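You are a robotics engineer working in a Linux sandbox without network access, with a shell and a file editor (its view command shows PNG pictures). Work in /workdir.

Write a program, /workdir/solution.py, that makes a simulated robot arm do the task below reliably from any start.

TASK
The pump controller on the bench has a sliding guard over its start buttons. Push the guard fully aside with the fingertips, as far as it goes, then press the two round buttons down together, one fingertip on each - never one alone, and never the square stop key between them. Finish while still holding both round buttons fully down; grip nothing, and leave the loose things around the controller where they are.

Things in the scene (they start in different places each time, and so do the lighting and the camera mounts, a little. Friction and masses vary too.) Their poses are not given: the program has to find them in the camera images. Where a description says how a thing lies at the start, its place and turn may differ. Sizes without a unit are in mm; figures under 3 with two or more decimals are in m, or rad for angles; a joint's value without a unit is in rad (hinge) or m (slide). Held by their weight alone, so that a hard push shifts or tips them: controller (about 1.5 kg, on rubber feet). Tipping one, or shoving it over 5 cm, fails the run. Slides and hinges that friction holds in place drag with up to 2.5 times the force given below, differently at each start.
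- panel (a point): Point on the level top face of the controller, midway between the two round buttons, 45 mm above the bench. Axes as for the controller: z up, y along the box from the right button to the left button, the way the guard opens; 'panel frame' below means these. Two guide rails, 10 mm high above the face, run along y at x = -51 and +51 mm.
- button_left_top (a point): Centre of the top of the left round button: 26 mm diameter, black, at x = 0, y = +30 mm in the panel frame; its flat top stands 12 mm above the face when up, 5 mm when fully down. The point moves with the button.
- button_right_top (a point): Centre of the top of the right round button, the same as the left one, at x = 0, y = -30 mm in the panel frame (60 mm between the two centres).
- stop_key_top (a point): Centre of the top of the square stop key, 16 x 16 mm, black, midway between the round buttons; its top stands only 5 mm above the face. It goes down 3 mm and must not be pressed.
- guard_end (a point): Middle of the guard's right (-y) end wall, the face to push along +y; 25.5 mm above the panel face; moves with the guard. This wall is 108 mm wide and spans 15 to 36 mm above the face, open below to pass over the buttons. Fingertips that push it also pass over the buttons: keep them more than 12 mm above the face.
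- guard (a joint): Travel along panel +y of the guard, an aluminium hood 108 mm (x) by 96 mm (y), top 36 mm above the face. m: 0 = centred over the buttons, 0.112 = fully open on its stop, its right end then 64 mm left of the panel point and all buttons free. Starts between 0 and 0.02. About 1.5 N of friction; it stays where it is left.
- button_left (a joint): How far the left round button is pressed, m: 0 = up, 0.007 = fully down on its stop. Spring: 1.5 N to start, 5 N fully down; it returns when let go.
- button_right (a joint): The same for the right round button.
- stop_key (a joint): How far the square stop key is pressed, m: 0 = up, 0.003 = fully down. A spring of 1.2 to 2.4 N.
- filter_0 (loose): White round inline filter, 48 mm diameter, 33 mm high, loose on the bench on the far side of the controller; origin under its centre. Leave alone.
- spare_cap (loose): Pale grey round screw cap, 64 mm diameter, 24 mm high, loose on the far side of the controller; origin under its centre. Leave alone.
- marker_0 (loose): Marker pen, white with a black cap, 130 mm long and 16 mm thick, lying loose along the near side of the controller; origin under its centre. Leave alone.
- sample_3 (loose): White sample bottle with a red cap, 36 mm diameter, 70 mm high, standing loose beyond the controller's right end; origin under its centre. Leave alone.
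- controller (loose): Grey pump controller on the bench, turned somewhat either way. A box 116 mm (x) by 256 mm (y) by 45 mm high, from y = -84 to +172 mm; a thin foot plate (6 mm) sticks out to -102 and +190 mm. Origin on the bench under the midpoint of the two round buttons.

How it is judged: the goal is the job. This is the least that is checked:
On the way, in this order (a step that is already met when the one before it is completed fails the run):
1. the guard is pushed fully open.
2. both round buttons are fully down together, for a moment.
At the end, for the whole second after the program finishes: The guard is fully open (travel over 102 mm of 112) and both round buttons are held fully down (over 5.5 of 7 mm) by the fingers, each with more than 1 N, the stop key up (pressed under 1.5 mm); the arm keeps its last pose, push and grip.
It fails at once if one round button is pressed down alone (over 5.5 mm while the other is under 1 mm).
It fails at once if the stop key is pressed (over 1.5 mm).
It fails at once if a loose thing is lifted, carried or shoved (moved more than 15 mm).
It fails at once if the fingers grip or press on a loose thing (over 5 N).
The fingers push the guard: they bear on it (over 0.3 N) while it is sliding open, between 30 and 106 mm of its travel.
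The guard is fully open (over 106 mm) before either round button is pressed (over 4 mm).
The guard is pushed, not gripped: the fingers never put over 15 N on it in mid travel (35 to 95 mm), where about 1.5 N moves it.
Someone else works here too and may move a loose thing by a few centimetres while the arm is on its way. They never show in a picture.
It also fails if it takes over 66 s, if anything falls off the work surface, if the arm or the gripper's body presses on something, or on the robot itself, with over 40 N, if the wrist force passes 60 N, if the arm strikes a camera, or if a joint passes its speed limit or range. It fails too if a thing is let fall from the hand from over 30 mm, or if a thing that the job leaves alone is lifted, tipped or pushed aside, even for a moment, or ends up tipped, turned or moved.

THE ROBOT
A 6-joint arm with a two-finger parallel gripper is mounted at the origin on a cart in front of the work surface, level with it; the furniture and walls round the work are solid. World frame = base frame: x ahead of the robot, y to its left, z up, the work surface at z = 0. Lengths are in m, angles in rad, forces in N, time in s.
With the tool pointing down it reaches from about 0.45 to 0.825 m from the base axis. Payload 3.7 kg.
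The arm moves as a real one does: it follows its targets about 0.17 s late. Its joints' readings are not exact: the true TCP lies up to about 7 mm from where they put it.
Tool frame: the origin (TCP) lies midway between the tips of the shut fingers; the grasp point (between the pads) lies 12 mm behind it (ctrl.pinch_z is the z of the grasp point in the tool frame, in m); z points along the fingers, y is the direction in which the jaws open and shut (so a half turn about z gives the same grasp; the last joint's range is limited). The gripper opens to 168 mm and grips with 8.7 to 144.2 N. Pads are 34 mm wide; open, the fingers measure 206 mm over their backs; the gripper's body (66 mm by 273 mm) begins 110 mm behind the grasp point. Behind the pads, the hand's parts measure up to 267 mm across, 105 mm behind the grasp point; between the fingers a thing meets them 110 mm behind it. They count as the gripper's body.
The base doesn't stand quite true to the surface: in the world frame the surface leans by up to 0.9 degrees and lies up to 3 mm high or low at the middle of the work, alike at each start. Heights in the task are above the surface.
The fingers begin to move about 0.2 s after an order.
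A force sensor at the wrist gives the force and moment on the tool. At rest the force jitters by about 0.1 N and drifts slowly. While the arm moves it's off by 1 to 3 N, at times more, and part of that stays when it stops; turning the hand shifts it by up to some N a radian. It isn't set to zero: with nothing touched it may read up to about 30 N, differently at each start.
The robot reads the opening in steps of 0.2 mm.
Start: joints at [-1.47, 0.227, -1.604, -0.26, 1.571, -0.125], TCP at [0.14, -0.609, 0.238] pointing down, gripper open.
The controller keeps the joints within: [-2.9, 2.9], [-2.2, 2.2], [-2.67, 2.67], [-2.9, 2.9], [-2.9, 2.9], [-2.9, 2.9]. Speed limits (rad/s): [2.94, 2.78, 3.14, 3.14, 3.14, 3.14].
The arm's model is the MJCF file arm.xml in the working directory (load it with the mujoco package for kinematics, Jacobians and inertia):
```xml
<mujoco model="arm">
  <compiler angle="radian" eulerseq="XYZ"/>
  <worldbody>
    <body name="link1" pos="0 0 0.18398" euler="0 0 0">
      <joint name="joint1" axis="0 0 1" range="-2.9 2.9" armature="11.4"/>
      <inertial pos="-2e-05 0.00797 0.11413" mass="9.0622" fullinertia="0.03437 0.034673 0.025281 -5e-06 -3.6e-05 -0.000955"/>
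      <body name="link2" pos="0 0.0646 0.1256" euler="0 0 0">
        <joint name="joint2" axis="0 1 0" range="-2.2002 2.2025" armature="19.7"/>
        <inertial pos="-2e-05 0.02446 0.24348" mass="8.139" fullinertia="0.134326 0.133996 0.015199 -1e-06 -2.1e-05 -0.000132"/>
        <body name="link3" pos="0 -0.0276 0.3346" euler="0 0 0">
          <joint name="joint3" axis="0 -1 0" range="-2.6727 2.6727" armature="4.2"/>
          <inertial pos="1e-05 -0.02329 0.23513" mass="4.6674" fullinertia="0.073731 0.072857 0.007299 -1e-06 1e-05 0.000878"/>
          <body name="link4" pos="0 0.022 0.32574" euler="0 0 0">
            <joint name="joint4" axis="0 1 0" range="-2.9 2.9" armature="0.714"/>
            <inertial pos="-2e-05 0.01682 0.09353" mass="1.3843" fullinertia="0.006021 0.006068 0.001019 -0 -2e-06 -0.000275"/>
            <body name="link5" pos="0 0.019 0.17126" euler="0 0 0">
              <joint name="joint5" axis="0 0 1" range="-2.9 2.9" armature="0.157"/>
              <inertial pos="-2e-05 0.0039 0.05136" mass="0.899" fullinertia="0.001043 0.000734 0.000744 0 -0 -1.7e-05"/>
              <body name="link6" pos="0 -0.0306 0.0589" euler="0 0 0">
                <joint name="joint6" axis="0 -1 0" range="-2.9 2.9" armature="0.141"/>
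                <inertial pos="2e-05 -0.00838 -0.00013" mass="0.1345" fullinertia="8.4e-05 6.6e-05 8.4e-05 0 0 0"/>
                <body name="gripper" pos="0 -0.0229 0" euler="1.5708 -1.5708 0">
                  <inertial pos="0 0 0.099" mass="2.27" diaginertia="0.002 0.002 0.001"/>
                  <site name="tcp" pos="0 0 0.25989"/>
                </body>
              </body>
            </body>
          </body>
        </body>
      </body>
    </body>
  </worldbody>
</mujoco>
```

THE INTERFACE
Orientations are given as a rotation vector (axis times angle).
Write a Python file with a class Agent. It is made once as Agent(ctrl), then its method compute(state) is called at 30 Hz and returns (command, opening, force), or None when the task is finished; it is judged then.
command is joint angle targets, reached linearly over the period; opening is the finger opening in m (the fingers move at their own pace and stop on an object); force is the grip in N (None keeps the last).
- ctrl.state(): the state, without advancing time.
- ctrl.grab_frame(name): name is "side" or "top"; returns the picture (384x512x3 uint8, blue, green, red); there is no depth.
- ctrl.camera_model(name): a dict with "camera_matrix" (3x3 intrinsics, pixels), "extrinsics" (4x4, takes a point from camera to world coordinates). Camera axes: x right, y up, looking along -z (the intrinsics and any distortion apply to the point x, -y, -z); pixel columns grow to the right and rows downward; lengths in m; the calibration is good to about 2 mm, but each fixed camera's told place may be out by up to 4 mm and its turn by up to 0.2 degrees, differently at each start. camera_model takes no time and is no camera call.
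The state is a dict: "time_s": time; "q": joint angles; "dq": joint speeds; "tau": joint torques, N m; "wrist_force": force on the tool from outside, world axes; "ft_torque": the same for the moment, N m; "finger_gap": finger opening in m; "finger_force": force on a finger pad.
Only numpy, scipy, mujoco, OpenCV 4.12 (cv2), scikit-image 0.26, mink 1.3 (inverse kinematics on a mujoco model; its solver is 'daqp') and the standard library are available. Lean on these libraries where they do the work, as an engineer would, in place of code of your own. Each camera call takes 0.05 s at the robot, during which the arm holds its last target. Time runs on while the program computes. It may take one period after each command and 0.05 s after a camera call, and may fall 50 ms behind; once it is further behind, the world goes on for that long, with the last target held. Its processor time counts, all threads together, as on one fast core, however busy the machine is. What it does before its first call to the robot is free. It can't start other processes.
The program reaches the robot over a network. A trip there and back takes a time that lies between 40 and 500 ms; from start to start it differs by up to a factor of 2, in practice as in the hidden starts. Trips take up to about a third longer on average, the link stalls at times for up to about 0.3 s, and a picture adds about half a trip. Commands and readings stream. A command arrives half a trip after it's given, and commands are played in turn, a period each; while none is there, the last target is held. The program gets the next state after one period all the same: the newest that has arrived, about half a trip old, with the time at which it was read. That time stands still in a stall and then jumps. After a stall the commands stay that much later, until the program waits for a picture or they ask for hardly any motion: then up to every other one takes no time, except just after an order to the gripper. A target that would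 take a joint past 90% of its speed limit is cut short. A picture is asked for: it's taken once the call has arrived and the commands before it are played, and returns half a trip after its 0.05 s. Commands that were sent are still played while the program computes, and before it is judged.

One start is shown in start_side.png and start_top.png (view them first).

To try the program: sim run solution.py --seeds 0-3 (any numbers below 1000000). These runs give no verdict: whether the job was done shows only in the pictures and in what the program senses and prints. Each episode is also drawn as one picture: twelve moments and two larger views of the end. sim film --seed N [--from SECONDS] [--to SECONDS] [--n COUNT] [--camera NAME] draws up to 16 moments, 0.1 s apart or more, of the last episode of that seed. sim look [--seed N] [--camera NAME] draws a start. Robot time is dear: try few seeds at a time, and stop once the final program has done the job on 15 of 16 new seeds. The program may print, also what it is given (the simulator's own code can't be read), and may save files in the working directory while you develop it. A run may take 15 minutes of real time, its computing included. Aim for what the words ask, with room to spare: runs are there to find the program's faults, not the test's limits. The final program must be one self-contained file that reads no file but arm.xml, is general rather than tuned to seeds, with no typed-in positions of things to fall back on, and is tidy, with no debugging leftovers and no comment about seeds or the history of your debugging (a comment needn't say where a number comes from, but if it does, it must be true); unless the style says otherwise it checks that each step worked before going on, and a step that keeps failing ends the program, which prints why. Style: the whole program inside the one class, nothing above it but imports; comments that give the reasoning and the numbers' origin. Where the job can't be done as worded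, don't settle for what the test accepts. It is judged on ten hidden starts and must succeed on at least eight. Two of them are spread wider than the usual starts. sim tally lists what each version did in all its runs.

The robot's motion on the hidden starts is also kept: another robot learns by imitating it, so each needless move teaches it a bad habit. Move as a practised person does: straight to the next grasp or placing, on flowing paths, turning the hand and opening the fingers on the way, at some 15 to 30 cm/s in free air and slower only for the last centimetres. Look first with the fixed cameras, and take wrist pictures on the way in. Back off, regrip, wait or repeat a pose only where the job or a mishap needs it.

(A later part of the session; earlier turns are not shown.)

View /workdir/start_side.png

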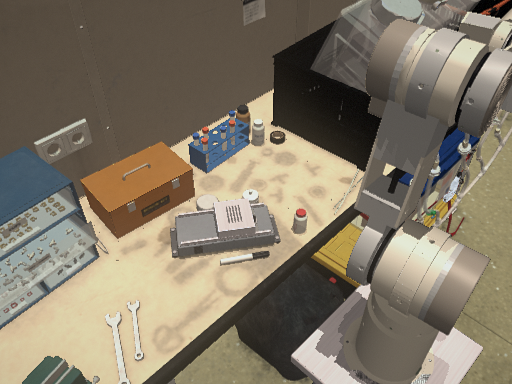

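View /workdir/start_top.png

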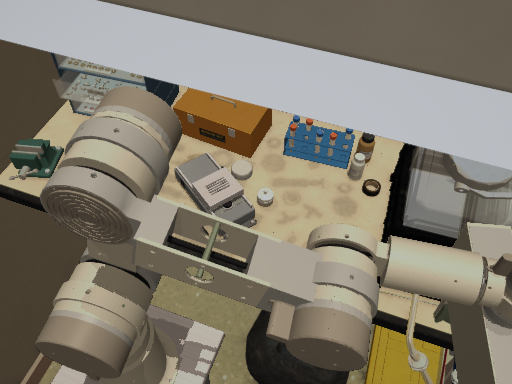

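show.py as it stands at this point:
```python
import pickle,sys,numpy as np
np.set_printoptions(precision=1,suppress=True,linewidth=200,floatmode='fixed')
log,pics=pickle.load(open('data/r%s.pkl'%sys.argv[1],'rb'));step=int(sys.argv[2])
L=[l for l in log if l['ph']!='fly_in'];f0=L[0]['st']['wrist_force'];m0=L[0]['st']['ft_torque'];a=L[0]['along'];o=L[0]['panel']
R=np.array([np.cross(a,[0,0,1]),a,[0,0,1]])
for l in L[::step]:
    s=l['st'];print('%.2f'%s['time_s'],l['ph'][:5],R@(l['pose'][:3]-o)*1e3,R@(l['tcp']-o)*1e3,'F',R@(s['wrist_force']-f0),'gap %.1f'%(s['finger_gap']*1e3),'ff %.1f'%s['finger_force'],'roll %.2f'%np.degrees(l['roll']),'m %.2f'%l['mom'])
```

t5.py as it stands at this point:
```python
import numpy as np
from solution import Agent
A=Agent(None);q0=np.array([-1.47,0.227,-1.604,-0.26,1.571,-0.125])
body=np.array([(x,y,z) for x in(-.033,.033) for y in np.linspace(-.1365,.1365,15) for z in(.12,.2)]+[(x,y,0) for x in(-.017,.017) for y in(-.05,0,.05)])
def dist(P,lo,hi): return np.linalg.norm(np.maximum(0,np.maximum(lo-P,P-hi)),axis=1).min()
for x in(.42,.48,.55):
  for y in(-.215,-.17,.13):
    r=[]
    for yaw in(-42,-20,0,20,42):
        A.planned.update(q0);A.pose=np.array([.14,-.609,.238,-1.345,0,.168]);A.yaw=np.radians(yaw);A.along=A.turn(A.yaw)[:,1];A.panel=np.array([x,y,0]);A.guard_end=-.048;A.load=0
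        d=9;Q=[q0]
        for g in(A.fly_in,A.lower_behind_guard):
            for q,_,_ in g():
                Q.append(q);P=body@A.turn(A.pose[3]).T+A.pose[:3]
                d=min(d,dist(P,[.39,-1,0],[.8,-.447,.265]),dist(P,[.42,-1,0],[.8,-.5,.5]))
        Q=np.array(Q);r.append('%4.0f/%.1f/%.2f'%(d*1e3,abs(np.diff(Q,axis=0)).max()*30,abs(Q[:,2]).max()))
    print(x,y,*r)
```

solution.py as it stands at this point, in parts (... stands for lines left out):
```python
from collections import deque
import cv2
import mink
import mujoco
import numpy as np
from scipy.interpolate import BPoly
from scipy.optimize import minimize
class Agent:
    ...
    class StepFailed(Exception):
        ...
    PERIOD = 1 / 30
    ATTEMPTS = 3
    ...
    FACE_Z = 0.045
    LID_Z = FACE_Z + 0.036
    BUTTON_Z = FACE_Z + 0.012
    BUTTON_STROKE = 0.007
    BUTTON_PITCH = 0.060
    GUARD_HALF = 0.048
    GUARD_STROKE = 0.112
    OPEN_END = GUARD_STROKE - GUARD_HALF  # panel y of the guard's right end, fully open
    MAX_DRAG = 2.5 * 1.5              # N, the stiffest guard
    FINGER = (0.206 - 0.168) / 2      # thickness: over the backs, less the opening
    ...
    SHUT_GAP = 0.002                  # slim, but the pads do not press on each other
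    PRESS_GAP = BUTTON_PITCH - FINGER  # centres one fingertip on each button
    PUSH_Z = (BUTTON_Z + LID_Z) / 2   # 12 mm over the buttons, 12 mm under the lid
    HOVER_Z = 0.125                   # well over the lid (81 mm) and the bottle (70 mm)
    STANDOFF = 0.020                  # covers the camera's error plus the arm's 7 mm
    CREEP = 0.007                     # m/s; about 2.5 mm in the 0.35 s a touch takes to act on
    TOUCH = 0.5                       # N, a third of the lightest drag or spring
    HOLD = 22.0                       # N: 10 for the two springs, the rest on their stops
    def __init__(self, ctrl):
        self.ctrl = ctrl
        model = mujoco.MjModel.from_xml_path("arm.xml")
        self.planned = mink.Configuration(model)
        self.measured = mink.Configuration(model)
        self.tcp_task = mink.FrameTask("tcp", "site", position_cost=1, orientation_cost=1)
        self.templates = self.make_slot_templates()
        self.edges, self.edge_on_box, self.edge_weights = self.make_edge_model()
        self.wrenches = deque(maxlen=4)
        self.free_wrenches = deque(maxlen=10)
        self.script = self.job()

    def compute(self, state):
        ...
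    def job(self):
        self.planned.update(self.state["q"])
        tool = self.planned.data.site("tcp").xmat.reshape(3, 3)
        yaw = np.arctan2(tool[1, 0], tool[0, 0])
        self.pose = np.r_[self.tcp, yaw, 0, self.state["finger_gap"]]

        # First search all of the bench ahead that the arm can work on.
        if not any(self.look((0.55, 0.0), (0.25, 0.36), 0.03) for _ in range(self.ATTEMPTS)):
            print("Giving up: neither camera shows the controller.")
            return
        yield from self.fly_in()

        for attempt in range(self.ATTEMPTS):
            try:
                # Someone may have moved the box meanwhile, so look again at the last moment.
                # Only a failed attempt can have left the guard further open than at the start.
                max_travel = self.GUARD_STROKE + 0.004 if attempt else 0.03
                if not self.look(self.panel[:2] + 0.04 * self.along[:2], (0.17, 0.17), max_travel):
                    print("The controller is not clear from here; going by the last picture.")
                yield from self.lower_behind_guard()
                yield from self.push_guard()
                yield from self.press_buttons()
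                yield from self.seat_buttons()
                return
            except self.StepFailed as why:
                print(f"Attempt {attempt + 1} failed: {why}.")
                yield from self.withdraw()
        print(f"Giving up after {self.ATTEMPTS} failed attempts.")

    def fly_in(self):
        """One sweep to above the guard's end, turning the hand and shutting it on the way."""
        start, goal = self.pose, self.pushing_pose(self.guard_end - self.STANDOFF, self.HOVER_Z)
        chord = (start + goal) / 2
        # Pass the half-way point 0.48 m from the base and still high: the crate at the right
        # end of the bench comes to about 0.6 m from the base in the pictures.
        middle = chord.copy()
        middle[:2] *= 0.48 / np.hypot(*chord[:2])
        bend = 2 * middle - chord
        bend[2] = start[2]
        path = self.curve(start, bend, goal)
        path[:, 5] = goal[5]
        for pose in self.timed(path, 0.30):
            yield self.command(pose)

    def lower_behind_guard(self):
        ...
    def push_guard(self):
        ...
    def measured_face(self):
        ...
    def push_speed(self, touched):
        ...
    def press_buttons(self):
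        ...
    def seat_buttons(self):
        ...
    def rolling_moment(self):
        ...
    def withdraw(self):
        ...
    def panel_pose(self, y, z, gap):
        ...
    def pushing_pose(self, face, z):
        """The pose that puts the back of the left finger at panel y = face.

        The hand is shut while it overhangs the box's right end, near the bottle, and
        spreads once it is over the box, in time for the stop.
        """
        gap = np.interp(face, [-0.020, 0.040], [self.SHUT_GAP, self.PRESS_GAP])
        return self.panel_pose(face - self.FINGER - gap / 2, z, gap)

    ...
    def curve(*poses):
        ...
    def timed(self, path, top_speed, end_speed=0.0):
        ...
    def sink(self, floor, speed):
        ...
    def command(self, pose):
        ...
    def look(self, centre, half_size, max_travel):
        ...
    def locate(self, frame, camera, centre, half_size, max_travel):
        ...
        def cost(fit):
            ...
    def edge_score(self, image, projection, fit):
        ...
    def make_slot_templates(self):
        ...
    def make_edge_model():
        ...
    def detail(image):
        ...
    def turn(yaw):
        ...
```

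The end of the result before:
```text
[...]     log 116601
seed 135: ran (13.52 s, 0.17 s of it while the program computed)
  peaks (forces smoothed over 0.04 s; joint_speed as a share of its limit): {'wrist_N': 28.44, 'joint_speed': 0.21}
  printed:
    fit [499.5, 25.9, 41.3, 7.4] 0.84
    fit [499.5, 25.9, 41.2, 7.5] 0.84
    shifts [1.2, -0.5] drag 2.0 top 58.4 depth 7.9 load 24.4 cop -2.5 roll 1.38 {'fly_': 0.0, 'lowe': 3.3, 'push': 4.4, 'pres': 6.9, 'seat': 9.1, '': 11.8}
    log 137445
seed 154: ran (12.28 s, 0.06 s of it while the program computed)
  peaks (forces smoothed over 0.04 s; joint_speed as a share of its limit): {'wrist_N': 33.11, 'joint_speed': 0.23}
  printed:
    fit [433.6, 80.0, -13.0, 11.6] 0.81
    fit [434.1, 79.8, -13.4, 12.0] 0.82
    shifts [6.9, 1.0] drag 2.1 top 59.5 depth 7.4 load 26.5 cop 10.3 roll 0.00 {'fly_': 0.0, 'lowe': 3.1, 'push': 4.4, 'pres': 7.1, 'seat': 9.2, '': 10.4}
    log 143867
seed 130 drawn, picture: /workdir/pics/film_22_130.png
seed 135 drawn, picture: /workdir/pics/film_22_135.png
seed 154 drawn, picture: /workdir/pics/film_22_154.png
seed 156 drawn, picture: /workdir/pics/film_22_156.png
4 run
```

```bash
cd /workdir; python - <<'E'
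s=open('solution.py').read()
s=s.replace('''        return self.panel_pose(face - self.FINGER - gap / 2, z, gap)
''','''        pose = self.panel_pose(face - self.FINGER - gap / 2, z, gap)
        # The hand's body is 273 mm long, and in the pictures the crate's wall stands 0.45 m
        # right of the base. Within 5 cm of it, lean away: 12 degrees gain 25 mm of room.
        body_end = pose[1] - 0.273 / 2 * self.along[1]
        pose[4] = -np.radians(np.interp(body_end, [-0.44, -0.40], [12, 0]))
        return pose
''')
open('solution.py','w').write(s)
t=open('t5.py').read().replace("P=body@A.turn(A.pose[3]).T","P=body@__import__('mink').SO3.from_rpy_radians(A.pose[4],0,A.pose[3]).as_matrix().T").replace("(-.215,-.17,.13)","(-.225,-.2,-.17)")
open('t5.py','w').write(t)
E
python t5.py
sed 's/\[-0.44, -0.40\]/[-0.40, -0.36]/' solution.py | cat - tail.py > inj.py; sim run inj.py --seeds 130 | tee out.txt; python show.py $(awk '/log/{print $2}' out.txt) 3
```

```text
0.42 -0.225   89/0.7/2.40   24/0.8/2.36   23/0.8/2.36   22/0.8/2.31    8/0.9/2.16
0.42 -0.2   88/0.7/2.45   34/0.7/2.36   23/0.7/2.33   16/0.7/2.23   18/0.8/2.17
0.42 -0.17   86/0.7/2.50   55/0.7/2.41   20/0.7/2.33   23/0.7/2.26   28/0.8/2.21
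0.48 -0.225   49/0.7/2.25   22/0.7/2.21   25/0.7/2.23   23/0.7/2.24   11/0.8/2.13
0.48 -0.2   68/0.7/2.29   20/0.7/2.20   26/0.7/2.21   20/0.7/2.17   22/0.7/2.14
0.48 -0.17   83/0.7/2.34   35/0.7/2.24   20/0.7/2.18   27/0.7/2.15   32/0.7/2.14
0.55 -0.225   29/0.7/2.15   23/0.7/2.16   25/0.8/2.18   23/0.8/2.19   16/0.8/2.12
0.55 -0.2   49/0.7/2.16   23/0.7/2.15   31/0.7/2.16   25/0.7/2.14   28/0.7/2.12
0.55 -0.17   71/0.6/2.18   31/0.6/2.15   26/0.7/2.13   32/0.7/2.13   39/0.7/2.12
seed 130: ran (13.17 s, 0.05 s of it while the program computed)
  peaks (forces smoothed over 0.04 s; joint_speed as a share of its limit): {'wrist_N': 29.45, 'joint_speed': 0.23}
  printed:
    fit [474.5, -178.9, 5.6, -0.1] 0.8
    fit [474.7, -179.4, 5.5, -0.6] 0.71
    shifts [1.6, 1.2] drag 2.4 top 56.5 depth 7.8 load 22.6 cop 0.6 roll 1.00 {'fly_': 0.0, 'lowe': 2.5, 'push': 3.6, 'pres': 6.6, 'seat': 9.3, '': 11.5}
    log 116601
seed 130 drawn, picture: /workdir/pics/film_23_130.png
1 run
2.48 lower [ -0.1 -88.2 124.8] [-16.8 -90.2 131.7] F [0.0 0.0 0.0] gap 1.9 ff 0.0 roll -12.00 m 0.17
2.82 lower [ -0.0 -88.4 120.8] [ -0.9 -88.4 125.9] F [-1.0 -0.7 -0.1] gap 1.9 ff 0.0 roll -12.00 m 0.06
2.92 lower [ -0.0 -88.5 112.0] [ -0.5 -88.8 126.2] F [-1.0 -0.5  0.2] gap 1.9 ff 0.0 roll -11.99 m 0.00
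3.02 lower [ -0.0 -88.3 100.7] [  0.4 -89.4 125.7] F [-0.6 -0.3  0.4] gap 1.9 ff 0.0 roll -11.95 m -0.01
3.12 lower [ -0.0 -88.0  91.1] [  1.4 -90.0 121.5] F [-1.1 -1.5  1.4] gap 1.9 ff 0.0 roll -11.89 m 0.07
3.22 lower [ -0.0 -87.5  83.1] [  1.0 -89.6 112.1] F [-0.8 -0.4  0.7] gap 1.9 ff 0.0 roll -11.77 m 0.04
3.33 lower [ -0.0 -86.6  76.4] [  0.0 -88.8  99.3] F [-0.8 -0.9 -0.7] gap 1.9 ff 0.0 roll -11.57 m -0.09
3.42 lower [ -0.0 -84.6  71.0] [ -0.5 -88.3  89.3] F [-0.9 -1.3 -0.7] gap 1.9 ff 0.0 roll -11.15 m 0.03
3.52 lower [ -0.0 -80.2  69.0] [ -0.4 -87.5  82.0] F [-0.8 -1.4 -1.3] gap 1.9 ff 0.0 roll -10.21 m 0.06
3.62 push_ [ -0.0 -75.2  69.0] [ -0.2 -85.9  75.1] F [-0.3 -0.5  0.3] gap 1.9 ff 0.0 roll -8.86 m -0.04
3.73 push_ [  0.0 -70.2  69.0] [ -0.1 -82.8  70.4] F [-1.1 -0.8  0.5] gap 1.9 ff 0.0 roll -7.37 m -0.07
3.83 push_ [  0.0 -65.2  69.0] [ -0.5 -78.2  68.0] F [-1.0 -0.1 -0.5] gap 1.9 ff 0.0 roll -5.88 m -0.05
3.92 push_ [  0.0 -60.2  69.0] [ -0.5 -73.6  68.1] F [-0.1 -0.4  0.2] gap 1.9 ff 0.0 roll -4.39 m -0.06
4.03 push_ [  0.0 -55.2  69.0] [  0.2 -69.6  69.5] F [-0.7 -1.1  1.2] gap 1.9 ff 0.0 roll -2.89 m -0.06
4.12 push_ [ -0.0 -49.9  69.0] [  0.1 -65.1  69.8] F [ 0.4 -3.1 -1.0] gap 1.9 ff 1.1 roll -1.30 m 0.01
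4.22 push_ [ -0.0 -41.9  69.0] [ -0.0 -60.3  69.8] F [ 0.0 -3.3 -1.7] gap 1.9 ff 1.1 roll -0.00 m -0.13
4.30 push_ [  0.0 -34.0  69.0] [ -0.1 -56.6  69.7] F [ 0.1 -3.5 -1.9] gap 1.9 ff 1.1 roll -0.00 m -0.17
4.30 push_ [  0.0 -27.3  69.0] [ -0.1 -56.6  69.7] F [ 0.1 -3.5 -1.9] gap 1.9 ff 1.1 roll -0.00 m -0.18
4.30 push_ [  0.0 -20.5  69.0] [ -0.1 -56.6  69.7] F [ 0.1 -3.5 -1.9] gap 1.9 ff 1.1 roll -0.00 m -0.18
4.62 push_ [  0.0 -13.8  69.0] [  0.4 -41.2  70.6] F [-2.5 -2.7  1.0] gap 1.9 ff 1.2 roll -0.00 m -0.44
4.72 push_ [ 0.0 -7.0 69.0] [  0.5 -38.4  69.8] F [ 0.3 -4.8  3.3] gap 1.9 ff 1.3 roll -0.00 m -0.23
4.83 push_ [ 0.0 -0.3 69.0] [ -0.1 -32.7  68.8] F [-0.4 -3.4  2.6] gap 3.3 ff 1.3 roll -0.00 m -0.11
4.92 push_ [-0.0  7.5 69.0] [ -0.0 -26.4  68.8] F [-0.4 -3.6  1.1] gap 8.3 ff 1.3 roll -0.00 m -0.25
5.03 push_ [ 0.0 13.3 69.0] [  0.0 -18.9  69.0] F [-2.2 -4.1  2.2] gap 15.2 ff 1.3 roll -0.00 m -0.25
5.12 push_ [ 0.0 17.1 69.0] [  0.1 -12.8  69.1] F [-1.1 -3.0  3.2] gap 21.2 ff 1.3 roll -0.00 m -0.31
5.22 push_ [-0.0 19.5 69.0] [ 0.2 -5.6 69.1] F [-1.4 -4.2  3.5] gap 28.4 ff 1.3 roll -0.00 m -0.23
5.33 push_ [ 0.0 21.1 69.0] [ 0.2  1.3 69.1] F [-0.6 -4.1  3.2] gap 34.7 ff 1.3 roll -0.00 m -0.13
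5.42 push_ [ 0.0 22.2 69.0] [ 0.2  8.3 69.1] F [ 0.3 -3.5  2.7] gap 40.0 ff 1.3 roll -0.00 m -0.18
5.53 push_ [-0.0 22.9 69.0] [ 0.2 13.8 69.2] F [-0.4 -3.9  3.1] gap 40.9 ff 1.3 roll -0.00 m -0.19
5.62 push_ [-0.0 23.6 69.0] [ 0.2 17.4 69.1] F [ 0.4 -2.8  2.2] gap 40.9 ff 1.2 roll -0.00 m -0.20
5.72 push_ [ 0.0 24.3 69.0] [ 0.1 19.6 69.0] F [ 0.2 -2.4  2.5] gap 40.9 ff 1.2 roll -0.00 m -0.39
5.83 push_ [ 0.0 25.0 69.0] [ 0.1 21.1 69.0] F [ 0.1 -3.0  2.2] gap 40.9 ff 1.2 roll -0.00 m -0.34
5.92 push_ [ 0.0 25.7 69.0] [ 0.0 22.1 69.0] F [ 0.2 -2.9  2.3] gap 40.9 ff 1.2 roll -0.00 m -0.28
6.03 push_ [ 0.0 26.4 69.0] [ 0.0 22.9 69.0] F [ 0.3 -3.0  2.2] gap 40.9 ff 1.2 roll -0.00 m -0.31
6.12 push_ [ 0.0 27.1 69.0] [ 0.0 23.6 69.0] F [ 0.4 -3.2  2.1] gap 40.9 ff 1.2 roll -0.00 m -0.25
6.22 push_ [ 0.0 27.8 69.0] [ 0.0 24.4 69.0] F [ 0.3 -3.0  2.4] gap 40.9 ff 1.2 roll -0.00 m -0.25
6.33 push_ [ 0.0 28.5 69.0] [ 0.0 25.1 69.0] F [ 0.2 -3.4  2.4] gap 40.9 ff 1.2 roll -0.00 m -0.25
6.42 push_ [ 0.0 29.2 69.0] [ 0.0 25.8 69.0] F [ 0.4 -3.0  2.4] gap 40.9 ff 1.2 roll -0.00 m -0.23
6.52 push_ [ 0.0 29.9 69.0] [ 0.0 26.3 69.1] F [ 1.0 -5.5  1.8] gap 40.9 ff 2.4 roll -0.00 m -0.27
6.62 press [ 0.0 27.4 69.0] [-0.1 26.5 69.2] F [ 1.5 -7.8 -0.0] gap 40.9 ff 3.1 roll 0.00 m -0.28
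6.72 press [ 0.0 20.8 69.0] [-0.2 27.0 69.2] F [ 0.9 -8.2  0.7] gap 40.9 ff 3.5 roll 0.00 m -0.32
6.83 press [-0.0 13.9 68.9] [-0.3 27.5 69.2] F [ 0.3 -8.1  1.4] gap 40.9 ff 3.7 roll 0.00 m -0.35
6.92 press [ 0.0  7.4 68.6] [-0.4 28.1 69.2] F [-0.3 -8.3  1.6] gap 40.9 ff 3.7 roll 0.00 m -0.36
7.03 press [ 0.0  3.3 67.4] [-0.4 28.2 69.2] F [ 0.1 -5.7  1.4] gap 40.9 ff 2.7 roll 0.00 m -0.38
7.12 press [ 0.0  2.9 66.3] [-0.2 27.2 69.0] F [-0.9  0.9 -0.1] gap 40.9 ff 0.0 roll 0.00 m -0.41
7.22 press [-0.0  2.8 65.3] [ 0.0 20.6 69.0] F [-1.2 -0.4  0.2] gap 40.9 ff 0.0 roll 0.00 m -0.23
7.33 press [ 0.0  2.8 64.7] [-0.0 13.3 68.7] F [-1.1 -1.0 -0.0] gap 40.9 ff 0.0 roll 0.00 m 0.01
7.42 press [ 0.0  2.8 64.0] [-0.3  7.1 67.9] F [-0.6 -1.2  0.6] gap 40.9 ff 0.0 roll 0.00 m 0.04
7.52 press [ 0.0  2.8 63.0] [-0.7  4.2 66.6] F [-0.8 -1.8  0.3] gap 40.9 ff 0.0 roll 0.00 m 0.03
7.62 press [ 0.0  2.8 62.0] [-0.5  3.4 65.6] F [-1.0 -0.5  0.2] gap 40.9 ff 0.0 roll 0.00 m 0.02
7.72 press [ 0.0  2.8 61.1] [-0.0  3.1 65.1] F [-0.8 -0.9  0.3] gap 40.9 ff 0.0 roll 0.00 m -0.03
7.83 press [ 0.0  2.8 60.9] [ 0.3  2.8 64.9] F [-1.1 -0.8  0.1] gap 40.9 ff 0.0 roll 0.00 m -0.01
7.92 press [ 0.0  2.8 60.5] [ 0.7  2.5 64.5] F [-0.8 -1.0  0.4] gap 40.9 ff 0.0 roll 0.00 m -0.01
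8.03 press [ 0.0  2.8 59.6] [ 0.6  2.5 63.4] F [-1.0 -0.8  0.5] gap 40.9 ff 0.0 roll 0.00 m 0.01
8.12 press [ 0.0  2.8 58.6] [ 0.3  2.8 62.0] F [-1.3 -1.3  0.1] gap 40.9 ff 0.0 roll 0.00 m 0.06
8.22 press [ 0.0  2.8 57.6] [ 0.1  2.9 61.1] F [-1.3 -0.9 -0.1] gap 40.9 ff 0.0 roll 0.00 m 0.03
8.32 press [ 0.0  2.8 56.8] [ 0.1  2.9 60.8] F [-0.8 -0.7  0.2] gap 40.9 ff 0.0 roll 0.00 m -0.06
8.43 press [ 0.0  2.8 56.5] [ 0.2  2.8 60.5] F [-0.8 -0.5  0.3] gap 40.9 ff 0.0 roll 0.00 m -0.04
8.52 press [ 0.0  2.8 55.7] [ 0.2  2.8 59.7] F [-0.5 -0.3  0.7] gap 40.9 ff 0.0 roll 0.00 m -0.03
8.62 press [ 0.0  2.8 54.7] [ 0.0  2.9 58.4] F [-0.5 -0.7  0.6] gap 40.9 ff 0.0 roll 0.00 m -0.01
8.72 press [ 0.0  2.8 53.7] [-0.0  2.9 57.4] F [-0.9 -0.8 -0.0] gap 40.9 ff 0.0 roll 0.00 m 0.02
8.82 press [ 0.0  2.8 52.7] [-0.1  3.0 56.7] F [-1.2 -0.8  0.3] gap 40.9 ff 0.0 roll 0.00 m 0.02
8.93 press [ 0.0  2.8 52.0] [ 0.0  2.9 56.1] F [-1.7 -0.2  2.1] gap 40.9 ff 0.8 roll 0.00 m 0.06
9.03 press [ 0.0  2.8 51.7] [ 0.1  2.9 55.3] F [-2.8  0.3  3.9] gap 40.9 ff 1.7 roll 0.00 m 0.19
9.12 press [ 0.0  2.8 50.7] [ 0.1  2.9 54.3] F [-3.6  1.0  4.7] gap 40.9 ff 2.2 roll 0.00 m 0.22
9.22 press [ 0.0  2.8 49.7] [ 0.1  2.9 53.3] F [-3.8  1.5  6.0] gap 40.9 ff 2.7 roll 0.00 m 0.14
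9.32 seat_ [ 0.0  2.8 49.4] [ 0.1  2.9 52.3] F [-4.6  2.4  6.5] gap 40.9 ff 3.2 roll 0.00 m 0.11
9.42 seat_ [ 0.0  2.8 49.3] [ 0.1  2.9 51.6] F [-4.6  2.8  7.3] gap 40.9 ff 3.6 roll 0.00 m 0.07
9.52 seat_ [ 0.0  2.8 49.1] [ 0.0  2.9 50.7] F [-5.3  3.4  8.5] gap 40.9 ff 4.1 roll 0.00 m 0.12
9.62 seat_ [ 0.0  2.8 49.0] [ 0.0  2.9 49.8] F [-5.1  3.5  9.3] gap 40.9 ff 4.5 roll 0.00 m 0.11
9.72 seat_ [ 0.0  2.8 48.9] [ 0.0  2.9 49.4] F [-6.5  4.2 10.8] gap 40.9 ff 5.3 roll 0.00 m 0.12
9.82 seat_ [ 0.0  2.8 48.8] [ 0.1  2.9 49.3] F [-9.8  6.4 16.5] gap 41.1 ff 8.0 roll 0.07 m 0.30
9.93 seat_ [ 0.0  2.8 48.7] [ 0.1  2.9 49.2] F [-11.6   7.3  19.4] gap 41.1 ff 9.4 roll 0.14 m 0.46
10.03 seat_ [ 0.0  2.8 48.7] [ 0.1  2.9 49.2] F [-11.8   7.7  21.2] gap 41.1 ff 10.4 roll 0.21 m 0.54
10.12 seat_ [ 0.0  2.8 48.7] [ 0.1  2.9 49.1] F [-11.8   7.7  21.1] gap 41.1 ff 10.4 roll 0.28 m 0.59
10.22 seat_ [ 0.0  2.8 48.7] [ 0.1  2.9 49.1] F [-10.6   7.0  22.0] gap 41.1 ff 10.8 roll 0.35 m 0.59
10.32 seat_ [ 0.0  2.8 48.7] [ 0.1  2.9 49.0] F [-10.5   7.0  22.5] gap 41.1 ff 11.0 roll 0.42 m 0.57
10.42 seat_ [ 0.0  2.8 48.7] [ 0.1  2.9 49.0] F [-10.6   7.1  22.6] gap 41.1 ff 11.1 roll 0.49 m 0.55
10.53 seat_ [ 0.0  2.8 48.7] [ 0.1  2.9 48.9] F [-10.5   7.1  22.7] gap 41.1 ff 11.2 roll 0.56 m 0.54
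10.62 seat_ [ 0.0  2.8 48.7] [ 0.1  2.9 48.9] F [-10.3   6.9  23.0] gap 41.1 ff 11.3 roll 0.63 m 0.55
10.72 seat_ [ 0.0  2.8 48.7] [ 0.1  2.9 48.9] F [-10.4   7.0  23.3] gap 41.1 ff 11.4 roll 0.70 m 0.54
10.82 seat_ [ 0.0  2.8 48.7] [ 0.1  2.9 48.8] F [-10.6   7.0  23.1] gap 41.1 ff 11.5 roll 0.77 m 0.51
10.93 seat_ [ 0.0  2.8 48.7] [ 0.1  2.9 48.8] F [-10.7   6.8  23.4] gap 41.1 ff 11.6 roll 0.84 m 0.50
11.03 seat_ [ 0.0  2.8 48.8] [ 0.1  2.9 48.7] F [-11.1   7.3  24.9] gap 41.1 ff 12.2 roll 0.91 m 0.48
11.12 seat_ [ 0.0  2.8 48.8] [ 0.1  2.9 48.7] F [-11.7   8.4  26.5] gap 41.1 ff 13.1 roll 0.98 m 0.38
11.22 seat_ [ 0.0  2.8 48.8] [ 0.1  2.9 48.7] F [-11.6   8.2  25.6] gap 41.1 ff 12.8 roll 1.00 m 0.27
11.32 seat_ [ 0.0  2.8 48.9] [ 0.1  2.9 48.7] F [-10.6   8.0  24.4] gap 41.1 ff 11.9 roll 1.00 m 0.13
11.43 seat_ [ 0.0  2.8 48.9] [ 0.1  2.9 48.7] F [-9.8  7.8 23.2] gap 41.1 ff 11.5 roll 1.00 m 0.02
```

```bash
cd /workdir; python - <<'E'
s=open('solution.py').read()
s=s.replace('''                yield from self.seat_buttons()
                return
''','''                yield from self.seat_buttons()
                print(f"Guard on its stop; buttons held {1000 * (self.top_z - self.tcp[2]):.1f} mm down "
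                      f"with {self.load:.0f} N, centred {1000 * self.rolling_moment() / self.load:+.0f} mm.")
                return
''')
s=s.replace('''        self.script = self.job()
''','''        # Set as the job goes on:
        self.pose = None                  # the last pose commanded
        self.panel = None                 # the panel point, dropped to the bench
        self.yaw = self.along = None      # the box's turn, and its y axis in the world
        self.guard_end = None             # panel y of the guard's right end before the push
        self.face = None                  # commanded panel y of the back of the left finger
        self.top_z = None                 # TCP height at which the buttons were met
        self.script = self.job()
''')
s=s.replace("For the motion","").replace('''        # Pass the half-way point 0.48 m from the base and still high: the crate at the right
        # end of the bench comes to about 0.6 m from the base in the pictures.''','''        # Pass the half-way point 0.48 m from the base and still high: in the pictures the crate
        # at the right end of the bench is 0.26 m tall and comes to about 0.6 m from the base.''')
open('solution.py','w').write(s)
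E
sed -n 1,300p solution.py; awk 'length>112' solution.py; sim run solution.py --seeds 1000-1007 | tee o1.txt
```

```text
from collections import deque

import cv2
import mink
import mujoco
import numpy as np
from scipy.interpolate import BPoly
from scipy.optimize import minimize


class Agent:
    """Slides the pump controller's guard open, then holds both round buttons down.

    The hand points down with its jaws along the box throughout. It comes down shut
    behind the guard, pushes with the back of the left fingertip while spreading to the
    buttons' pitch, and steps back from the guard's stop onto the buttons. The camera
    gives the place to some millimetres; touch gives the rest.

    A pose is (x, y, z, yaw, roll, finger gap). Lengths are in m unless stated.
    Each step is a generator that yields one command per period.
    """

    class StepFailed(Exception):
        """A step did not look or feel as it should."""

    PERIOD = 1 / 30
    ATTEMPTS = 3

    # Sizes from the task description.
    FACE_Z = 0.045
    LID_Z = FACE_Z + 0.036
    BUTTON_Z = FACE_Z + 0.012
    BUTTON_STROKE = 0.007
    BUTTON_PITCH = 0.060
    GUARD_HALF = 0.048
    GUARD_STROKE = 0.112
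    OPEN_END = GUARD_STROKE - GUARD_HALF  # panel y of the guard's right end, fully open
    MAX_DRAG = 2.5 * 1.5              # N, the stiffest guard
    FINGER = (0.206 - 0.168) / 2      # thickness: over the backs, less the opening

    # Chosen for the motion.
    SHUT_GAP = 0.002                  # slim, but the pads do not press on each other
    PRESS_GAP = BUTTON_PITCH - FINGER  # centres one fingertip on each button
    PUSH_Z = (BUTTON_Z + LID_Z) / 2   # 12 mm over the buttons, 12 mm under the lid
    HOVER_Z = 0.125                   # well over the lid (81 mm) and the bottle (70 mm)
    STANDOFF = 0.020                  # covers the camera's error plus the arm's 7 mm
    CREEP = 0.007                     # m/s; about 2.5 mm in the 0.35 s a touch takes to act on
    TOUCH = 0.5                       # N, a third of the lightest drag or spring
    HOLD = 22.0                       # N: 10 for the two springs, the rest on their stops

    def __init__(self, ctrl):
        self.ctrl = ctrl
        model = mujoco.MjModel.from_xml_path("arm.xml")
        self.planned = mink.Configuration(model)
        self.measured = mink.Configuration(model)
        self.tcp_task = mink.FrameTask("tcp", "site", position_cost=1, orientation_cost=1)
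        self.templates = self.make_slot_templates()
        self.edges, self.edge_on_box, self.edge_weights = self.make_edge_model()
        self.wrenches = deque(maxlen=4)
        self.free_wrenches = deque(maxlen=10)
        # Set as the job goes on:
        self.pose = None                  # the last pose commanded
        self.panel = None                 # the panel point, dropped to the bench
        self.yaw = self.along = None      # the box's turn, and its y axis in the world
        self.guard_end = None             # panel y of the guard's right end before the push
        self.face = None                  # commanded panel y of the back of the left finger
        self.top_z = None                 # TCP height at which the buttons were met
        self.script = self.job()

    def compute(self, state):
        self.state = state
        self.measured.update(state["q"])
        self.tcp = self.measured.data.site("tcp").xpos.copy()
        # Compared with the wrist sensor, the pad reading is half of what bears on the two
        # fingers, from any side, and it has none of that sensor's offset and drift.
        self.load = 2 * state["finger_force"]
        self.wrenches.append(np.r_[state["wrist_force"], state["ft_torque"]])
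        if self.load < self.TOUCH:
            self.free_wrenches.append(self.wrenches[-1])
        return next(self.script, None)

    # ------------------------------------------------------------------ the job

    def job(self):
        self.planned.update(self.state["q"])
        tool = self.planned.data.site("tcp").xmat.reshape(3, 3)
        yaw = np.arctan2(tool[1, 0], tool[0, 0])
        self.pose = np.r_[self.tcp, yaw, 0, self.state["finger_gap"]]

        # First search all of the bench ahead that the arm can work on.
        if not any(self.look((0.55, 0.0), (0.25, 0.36), 0.03) for _ in range(self.ATTEMPTS)):
            print("Giving up: neither camera shows the controller.")
            return
        yield from self.fly_in()

        for attempt in range(self.ATTEMPTS):
            try:
                # Someone may have moved the box meanwhile, so look again at the last moment.
                # Only a failed attempt can have left the guard further open than at the start.
                max_travel = self.GUARD_STROKE + 0.004 if attempt else 0.03
                if not self.look(self.panel[:2] + 0.04 * self.along[:2], (0.17, 0.17), max_travel):
                    print("The controller is not clear from here; going by the last picture.")
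                yield from self.lower_behind_guard()
                yield from self.push_guard()
                yield from self.press_buttons()
                yield from self.seat_buttons()
                print(f"Guard on its stop; buttons held {1000 * (self.top_z - self.tcp[2]):.1f} mm down "
                      f"with {self.load:.0f} N, centred {1000 * self.rolling_moment() / self.load:+.0f} mm.")
                return
            except self.StepFailed as why:
                print(f"Attempt {attempt + 1} failed: {why}.")
                yield from self.withdraw()
        print(f"Giving up after {self.ATTEMPTS} failed attempts.")

    def fly_in(self):
        """One sweep to above the guard's end, turning the hand and shutting it on the way."""
        start, goal = self.pose, self.pushing_pose(self.guard_end - self.STANDOFF, self.HOVER_Z)
        chord = (start + goal) / 2
        # Pass the half-way point 0.48 m from the base and still high: in the pictures the crate
        # at the right end of the bench is 0.26 m tall and comes to about 0.6 m from the base.
        middle = chord.copy()
        middle[:2] *= 0.48 / np.hypot(*chord[:2])
        bend = 2 * middle - chord
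        bend[2] = start[2]
        path = self.curve(start, bend, goal)
        path[:, 5] = goal[5]
        for pose in self.timed(path, 0.30):
            yield self.command(pose)

    def lower_behind_guard(self):
        """Drop behind the guard and round the corner into the push without stopping."""
        face = self.guard_end - self.STANDOFF
        above = self.pushing_pose(face, self.HOVER_Z)
        low = self.pushing_pose(face, self.PUSH_Z)
        self.face = face + self.STANDOFF / 2
        path = self.curve(self.pose, above, above, low, low, self.pushing_pose(self.face, self.PUSH_Z))
        speed = self.push_speed(touched=False)
        speeds = np.interp(path[:, 2], [self.PUSH_Z, self.HOVER_Z], [speed, 0.15])
        for pose in self.timed(path, speeds, speed):
            yield self.command(pose)
            if self.load > self.TOUCH and self.tcp[2] > self.PUSH_Z + 0.005:
                raise self.StepFailed("the fingers met something on the way down")

    def push_guard(self):
        """Push until the load rises over the guard's own drag, where its stop should be."""
        drags = []
        speed = self.push_speed(touched=False)
        last_free = self.measured_face()
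        while True:
            speed = min(self.push_speed(touched=bool(drags)), speed + 0.3 * self.PERIOD)
            self.face += speed * self.PERIOD
            yield self.command(self.pushing_pose(self.face, self.PUSH_Z))

            if self.load > self.TOUCH:
                if not drags:
                    # The first touch shows the sum of the camera's and the arm's error along
                    # the box. It came between two readings, which a stall can set far apart.
                    error = np.clip(self.guard_end, last_free, self.measured_face()) - self.guard_end
                    self.panel = self.panel + error * self.along
                    self.face -= error
                drags.append(self.load)
            elif not drags:
                last_free = self.measured_face()
                if last_free > self.guard_end + self.STANDOFF:
                    raise self.StepFailed("the fingers did not meet the guard")

            past_stop = self.measured_face() - self.OPEN_END
            # The whole box slides at 6 to 9 N, while the drag wavers by 0.3 N (both measured).
            # The rise must last two readings, so that a mere knock does not count.
            if len(drags) >= 2 and min(drags[-2:]) > min(np.median(drags), self.MAX_DRAG) + 0.8:
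                break
            if drags and past_stop > 0.015:
                raise self.StepFailed("the guard's stop was not felt")
        if past_stop < -0.012:
            raise self.StepFailed(f"the guard stuck {-1000 * past_stop:.0f} mm short of its stop")
        # The stop is the best mark for the buttons. The commands still under way nudge the
        # box on by about 1 mm.
        self.panel = self.panel + (past_stop + 0.001) * self.along

    def measured_face(self):
        """Panel y of the back of the left finger, by the latest reading."""
        return (self.tcp - self.panel) @ self.along + self.state["finger_gap"] / 2 + self.FINGER

    def push_speed(self, touched):
        """Gentle into the guard, brisk in mid travel, a creep where the stop may be."""
        doubt = 0.002 if touched else 0.012
        to_stop = self.OPEN_END - self.face - doubt
        return np.clip(4.0 * to_stop, self.CREEP, 0.10 if touched else 0.05)

    def press_buttons(self):
        """Step back over the buttons and take both down to the end of their stroke."""
        speed = 0.010
        over = self.panel_pose(0, self.PUSH_Z, self.PRESS_GAP)
        path = self.curve(self.pose, over, over, self.panel_pose(0, self.PUSH_Z - 0.004, self.PRESS_GAP))
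        speeds = np.interp(self.PUSH_Z - path[:, 2], [0, 0.002], [0.07, speed])
        for pose in self.timed(path, speeds, speed):
            yield self.command(pose)

        # Feel for the tops; the first readings still show the push on the guard. Staying
        # within 4 mm of the readings keeps a stall from driving the fingers on blind.
        while self.load < self.TOUCH or np.linalg.norm(self.tcp[:2] - self.panel[:2]) > 0.008:
            if self.tcp[2] < self.BUTTON_Z - 0.012:
                raise self.StepFailed("the fingers did not meet the buttons")
            yield self.sink(self.tcp[2] - 0.004, speed)
        # Each spring gives 1.5 N + 0.5 N/mm, so the load tells how far in a late reading is.
        self.top_z = self.tcp[2] + np.clip((self.load - 3.0) / 1000, 0, 0.004)

        # The load also tells two springs from one. Until it has, stay short of 5.5 mm,
        # where a button counts as pressed.
        for _ in range(round(2 / self.PERIOD)):
            depth = self.top_z - self.tcp[2]
            if self.load > 12:
                raise self.StepFailed("the fingers met something solid instead of the buttons")
            if depth > 0.001 and self.load > 1.45 * (1.5 + 500 * depth):
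                break
            yield self.sink(self.top_z - 0.0045, speed)
        else:
            raise self.StepFailed("only one button is under the fingers")

        bottom = self.top_z - self.BUTTON_STROKE
        while self.pose[2] > bottom:
            yield self.sink(bottom, speed)

    def seat_buttons(self):
        """Lean on the buttons, rolling the hand slightly until both rest on their stops.

        The bench's lean and the arm's own error can set the fingertips over 1 mm out of
        level with the buttons, and then only one of them bottoms.
        """
        steady = 0
        for _ in range(round(6 / self.PERIOD)):
            moment = self.rolling_moment()
            # With one button short of its stop (5 N at most), a load of 19 N would centre
            # 14 mm or more towards the other one.
            level = abs(moment) < 0.012 * self.load
            steady = steady + 1 if level and self.load > self.HOLD - 3 else 0
            if steady * self.PERIOD >= 0.3:
                if self.top_z - self.tcp[2] < self.BUTTON_STROKE - 0.0015:
                    raise self.StepFailed("the buttons stopped short of their stroke")
                return
            # The arm gives about 14 N per mm and 1.3 N m per degree commanded (measured).
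            # At these rates the late readings do not carry it out of the level band.
            pose = self.pose.copy()
            pose[2] -= 1e-4 * (self.HOLD - self.load) * self.PERIOD
            if not level and self.load > 12:
                pose[4] += np.sign(moment) * np.radians(0.7) * self.PERIOD
            yield self.command(pose)
        raise self.StepFailed("the buttons did not both settle on their stops")

    def rolling_moment(self):
        """Contact moment about the panel's x axis through the TCP; over 0 if the left bears more."""
        wrench = np.mean(self.wrenches, axis=0) - np.mean(self.free_wrenches, axis=0)
        lever = self.tcp - self.measured.data.body("gripper").xpos
        return (wrench[3:] - np.cross(lever, wrench[:3])) @ self.turn(self.yaw)[:, 0]

    def withdraw(self):
        """Rise clear and return to where the hand does not hide the box from the camera."""
        eased = self.pose - np.r_[0.005 * self.along, 0, 0, 0]
        raised = np.r_[eased[:2], self.HOVER_Z, eased[3:]]
        view = self.pushing_pose(-self.GUARD_HALF - self.STANDOFF, self.HOVER_Z)
        for pose in self.timed(self.curve(self.pose, eased, raised, raised, raised, view), 0.15):
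            yield self.command(pose)

    # ------------------------------------------------------------------- motion

    def panel_pose(self, y, z, gap):
        """The hand over the box's centre line, y from the panel point and z over the bench."""
        return np.r_[(self.panel + y * self.along)[:2], z, self.yaw, 0, gap]

    def pushing_pose(self, face, z):
        """The pose that puts the back of the left finger at panel y = face.

        The hand is shut while it overhangs the box's right end, near the bottle, and
        spreads once it is over the box, in time for the stop.
        """
        gap = np.interp(face, [-0.020, 0.040], [self.SHUT_GAP, self.PRESS_GAP])
        pose = self.panel_pose(face - self.FINGER - gap / 2, z, gap)
        # The hand's body is 273 mm long, and in the pictures the crate's wall stands 0.45 m
        # right of the base. Within 5 cm of it, lean away: 12 degrees gain 25 mm of room.
        body_end = pose[1] - 0.273 / 2 * self.along[1]
        pose[4] = -np.radians(np.interp(body_end, [-0.44, -0.40], [12, 0]))
        return pose

    @staticmethod
    def curve(*poses):
        """Poses along the Bezier curve with these control poses."""
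        return BPoly(np.array(poses)[:, None], [0, 1])(np.linspace(0, 1, 80))

    def timed(self, path, top_speed, end_speed=0.0):
        """One pose per period along a path, from rest, at 0.5 m/s^2 or less along it."""
        steps = np.linalg.norm(np.diff(path[:, :3], axis=0), axis=1) + 1e-9
        s = np.r_[0, np.cumsum(steps)]
        caps = np.full(len(s), top_speed)
        caps[0], caps[-1] = 0, end_speed
        speeds = np.sqrt((caps ** 2 + 2 * 0.5 * abs(s[:, None] - s)).min(axis=1))
        t = np.r_[0, np.cumsum(2 * steps / (speeds[1:] + speeds[:-1]))]
        ticks = np.linspace(0, t[-1], int(t[-1] / self.PERIOD) + 2)[1:]
        return np.column_stack([np.interp(ticks, t, column) for column in path.T])

    def sink(self, floor, speed):
        plan = cv2.warpPerspective(image, projection @ plane, size, flags=cv2.INTER_CUBIC | cv2.WARP_INVERSE_MAP)
seed 1000: ran (10.71 s, 0.07 s of it while the program computed)
  peaks (forces smoothed over 0.04 s; joint_speed as a share of its limit): {'wrist_N': 29.56, 'joint_speed': 0.21}
  printed:
    Guard on its stop; buttons held 7.1 mm down with 23 N, centred -2 mm.
seed 1001: ran (12.12 s, 0.16 s of it while the program computed)
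  peaks (forces smoothed over 0.04 s; joint_speed as a share of its limit): {'wrist_N': 29.52, 'joint_speed': 0.22}
  printed:
    Guard on its stop; buttons held 7.8 mm down with 25 N, centred -1 mm.
seed 1002: ran (11.34 s, 0.05 s of it while the program computed)
  peaks (forces smoothed over 0.04 s; joint_speed as a share of its limit): {'wrist_N': 33.89, 'joint_speed': 0.21}
  printed:
    Guard on its stop; buttons held 7.4 mm down with 24 N, centred +0 mm.
seed 1003: ran (12.38 s, 0.06 s of it while the program computed)
  peaks (forces smoothed over 0.04 s; joint_speed as a share of its limit): {'wrist_N': 26.96, 'joint_speed': 0.21}
  printed:
    Guard on its stop; buttons held 7.7 mm down with 23 N, centred -1 mm.
seed 1004: ran (12.38 s, 0.09 s of it while the program computed)
  peaks (forces smoothed over 0.04 s; joint_speed as a share of its limit): {'wrist_N': 25.86, 'joint_speed': 0.25}
  printed:
    Guard on its stop; buttons held 7.5 mm down with 21 N, centred -1 mm.
seed 1005: ran (12.02 s, 0.07 s of it while the program computed)
  peaks (forces smoothed over 0.04 s; joint_speed as a share of its limit): {'wrist_N': 28.02, 'joint_speed': 0.21}
  printed:
    Guard on its stop; buttons held 7.5 mm down with 24 N, centred -2 mm.
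seed 1006: ran (10.39 s, 0.06 s of it while the program computed)
  peaks (forces smoothed over 0.04 s; joint_speed as a share of its limit): {'wrist_N': 29.87, 'joint_speed': 0.21}
  printed:
    Guard on its stop; buttons held 7.2 mm down with 24 N, centred -9 mm.
seed 1007: ran (12.27 s, 0.05 s of it while the program computed)
  peaks (forces smoothed over 0.04 s; joint_speed as a share of its limit): {'wrist_N': 37.91, 'joint_speed': 0.22}
  printed:
    Guard on its stop; buttons held 7.5 mm down with 30 N, centred -2 mm.
seed 1000 drawn, picture: /workdir/pics/film_31_1000.png
seed 1001 drawn, picture: /workdir/pics/film_31_1001.png
seed 1002 drawn, picture: /workdir/pics/film_31_1002.png
seed 1003 drawn, picture: /workdir/pics/film_31_1003.png
seed 1004 drawn, picture: /workdir/pics/film_31_1004.png
seed 1005 drawn, picture: /workdir/pics/film_31_1005.png
seed 1006 drawn, picture: /workdir/pics/film_31_1006.png
seed 1007 drawn, picture: /workdir/pics/film_31_1007.png
8 run
```

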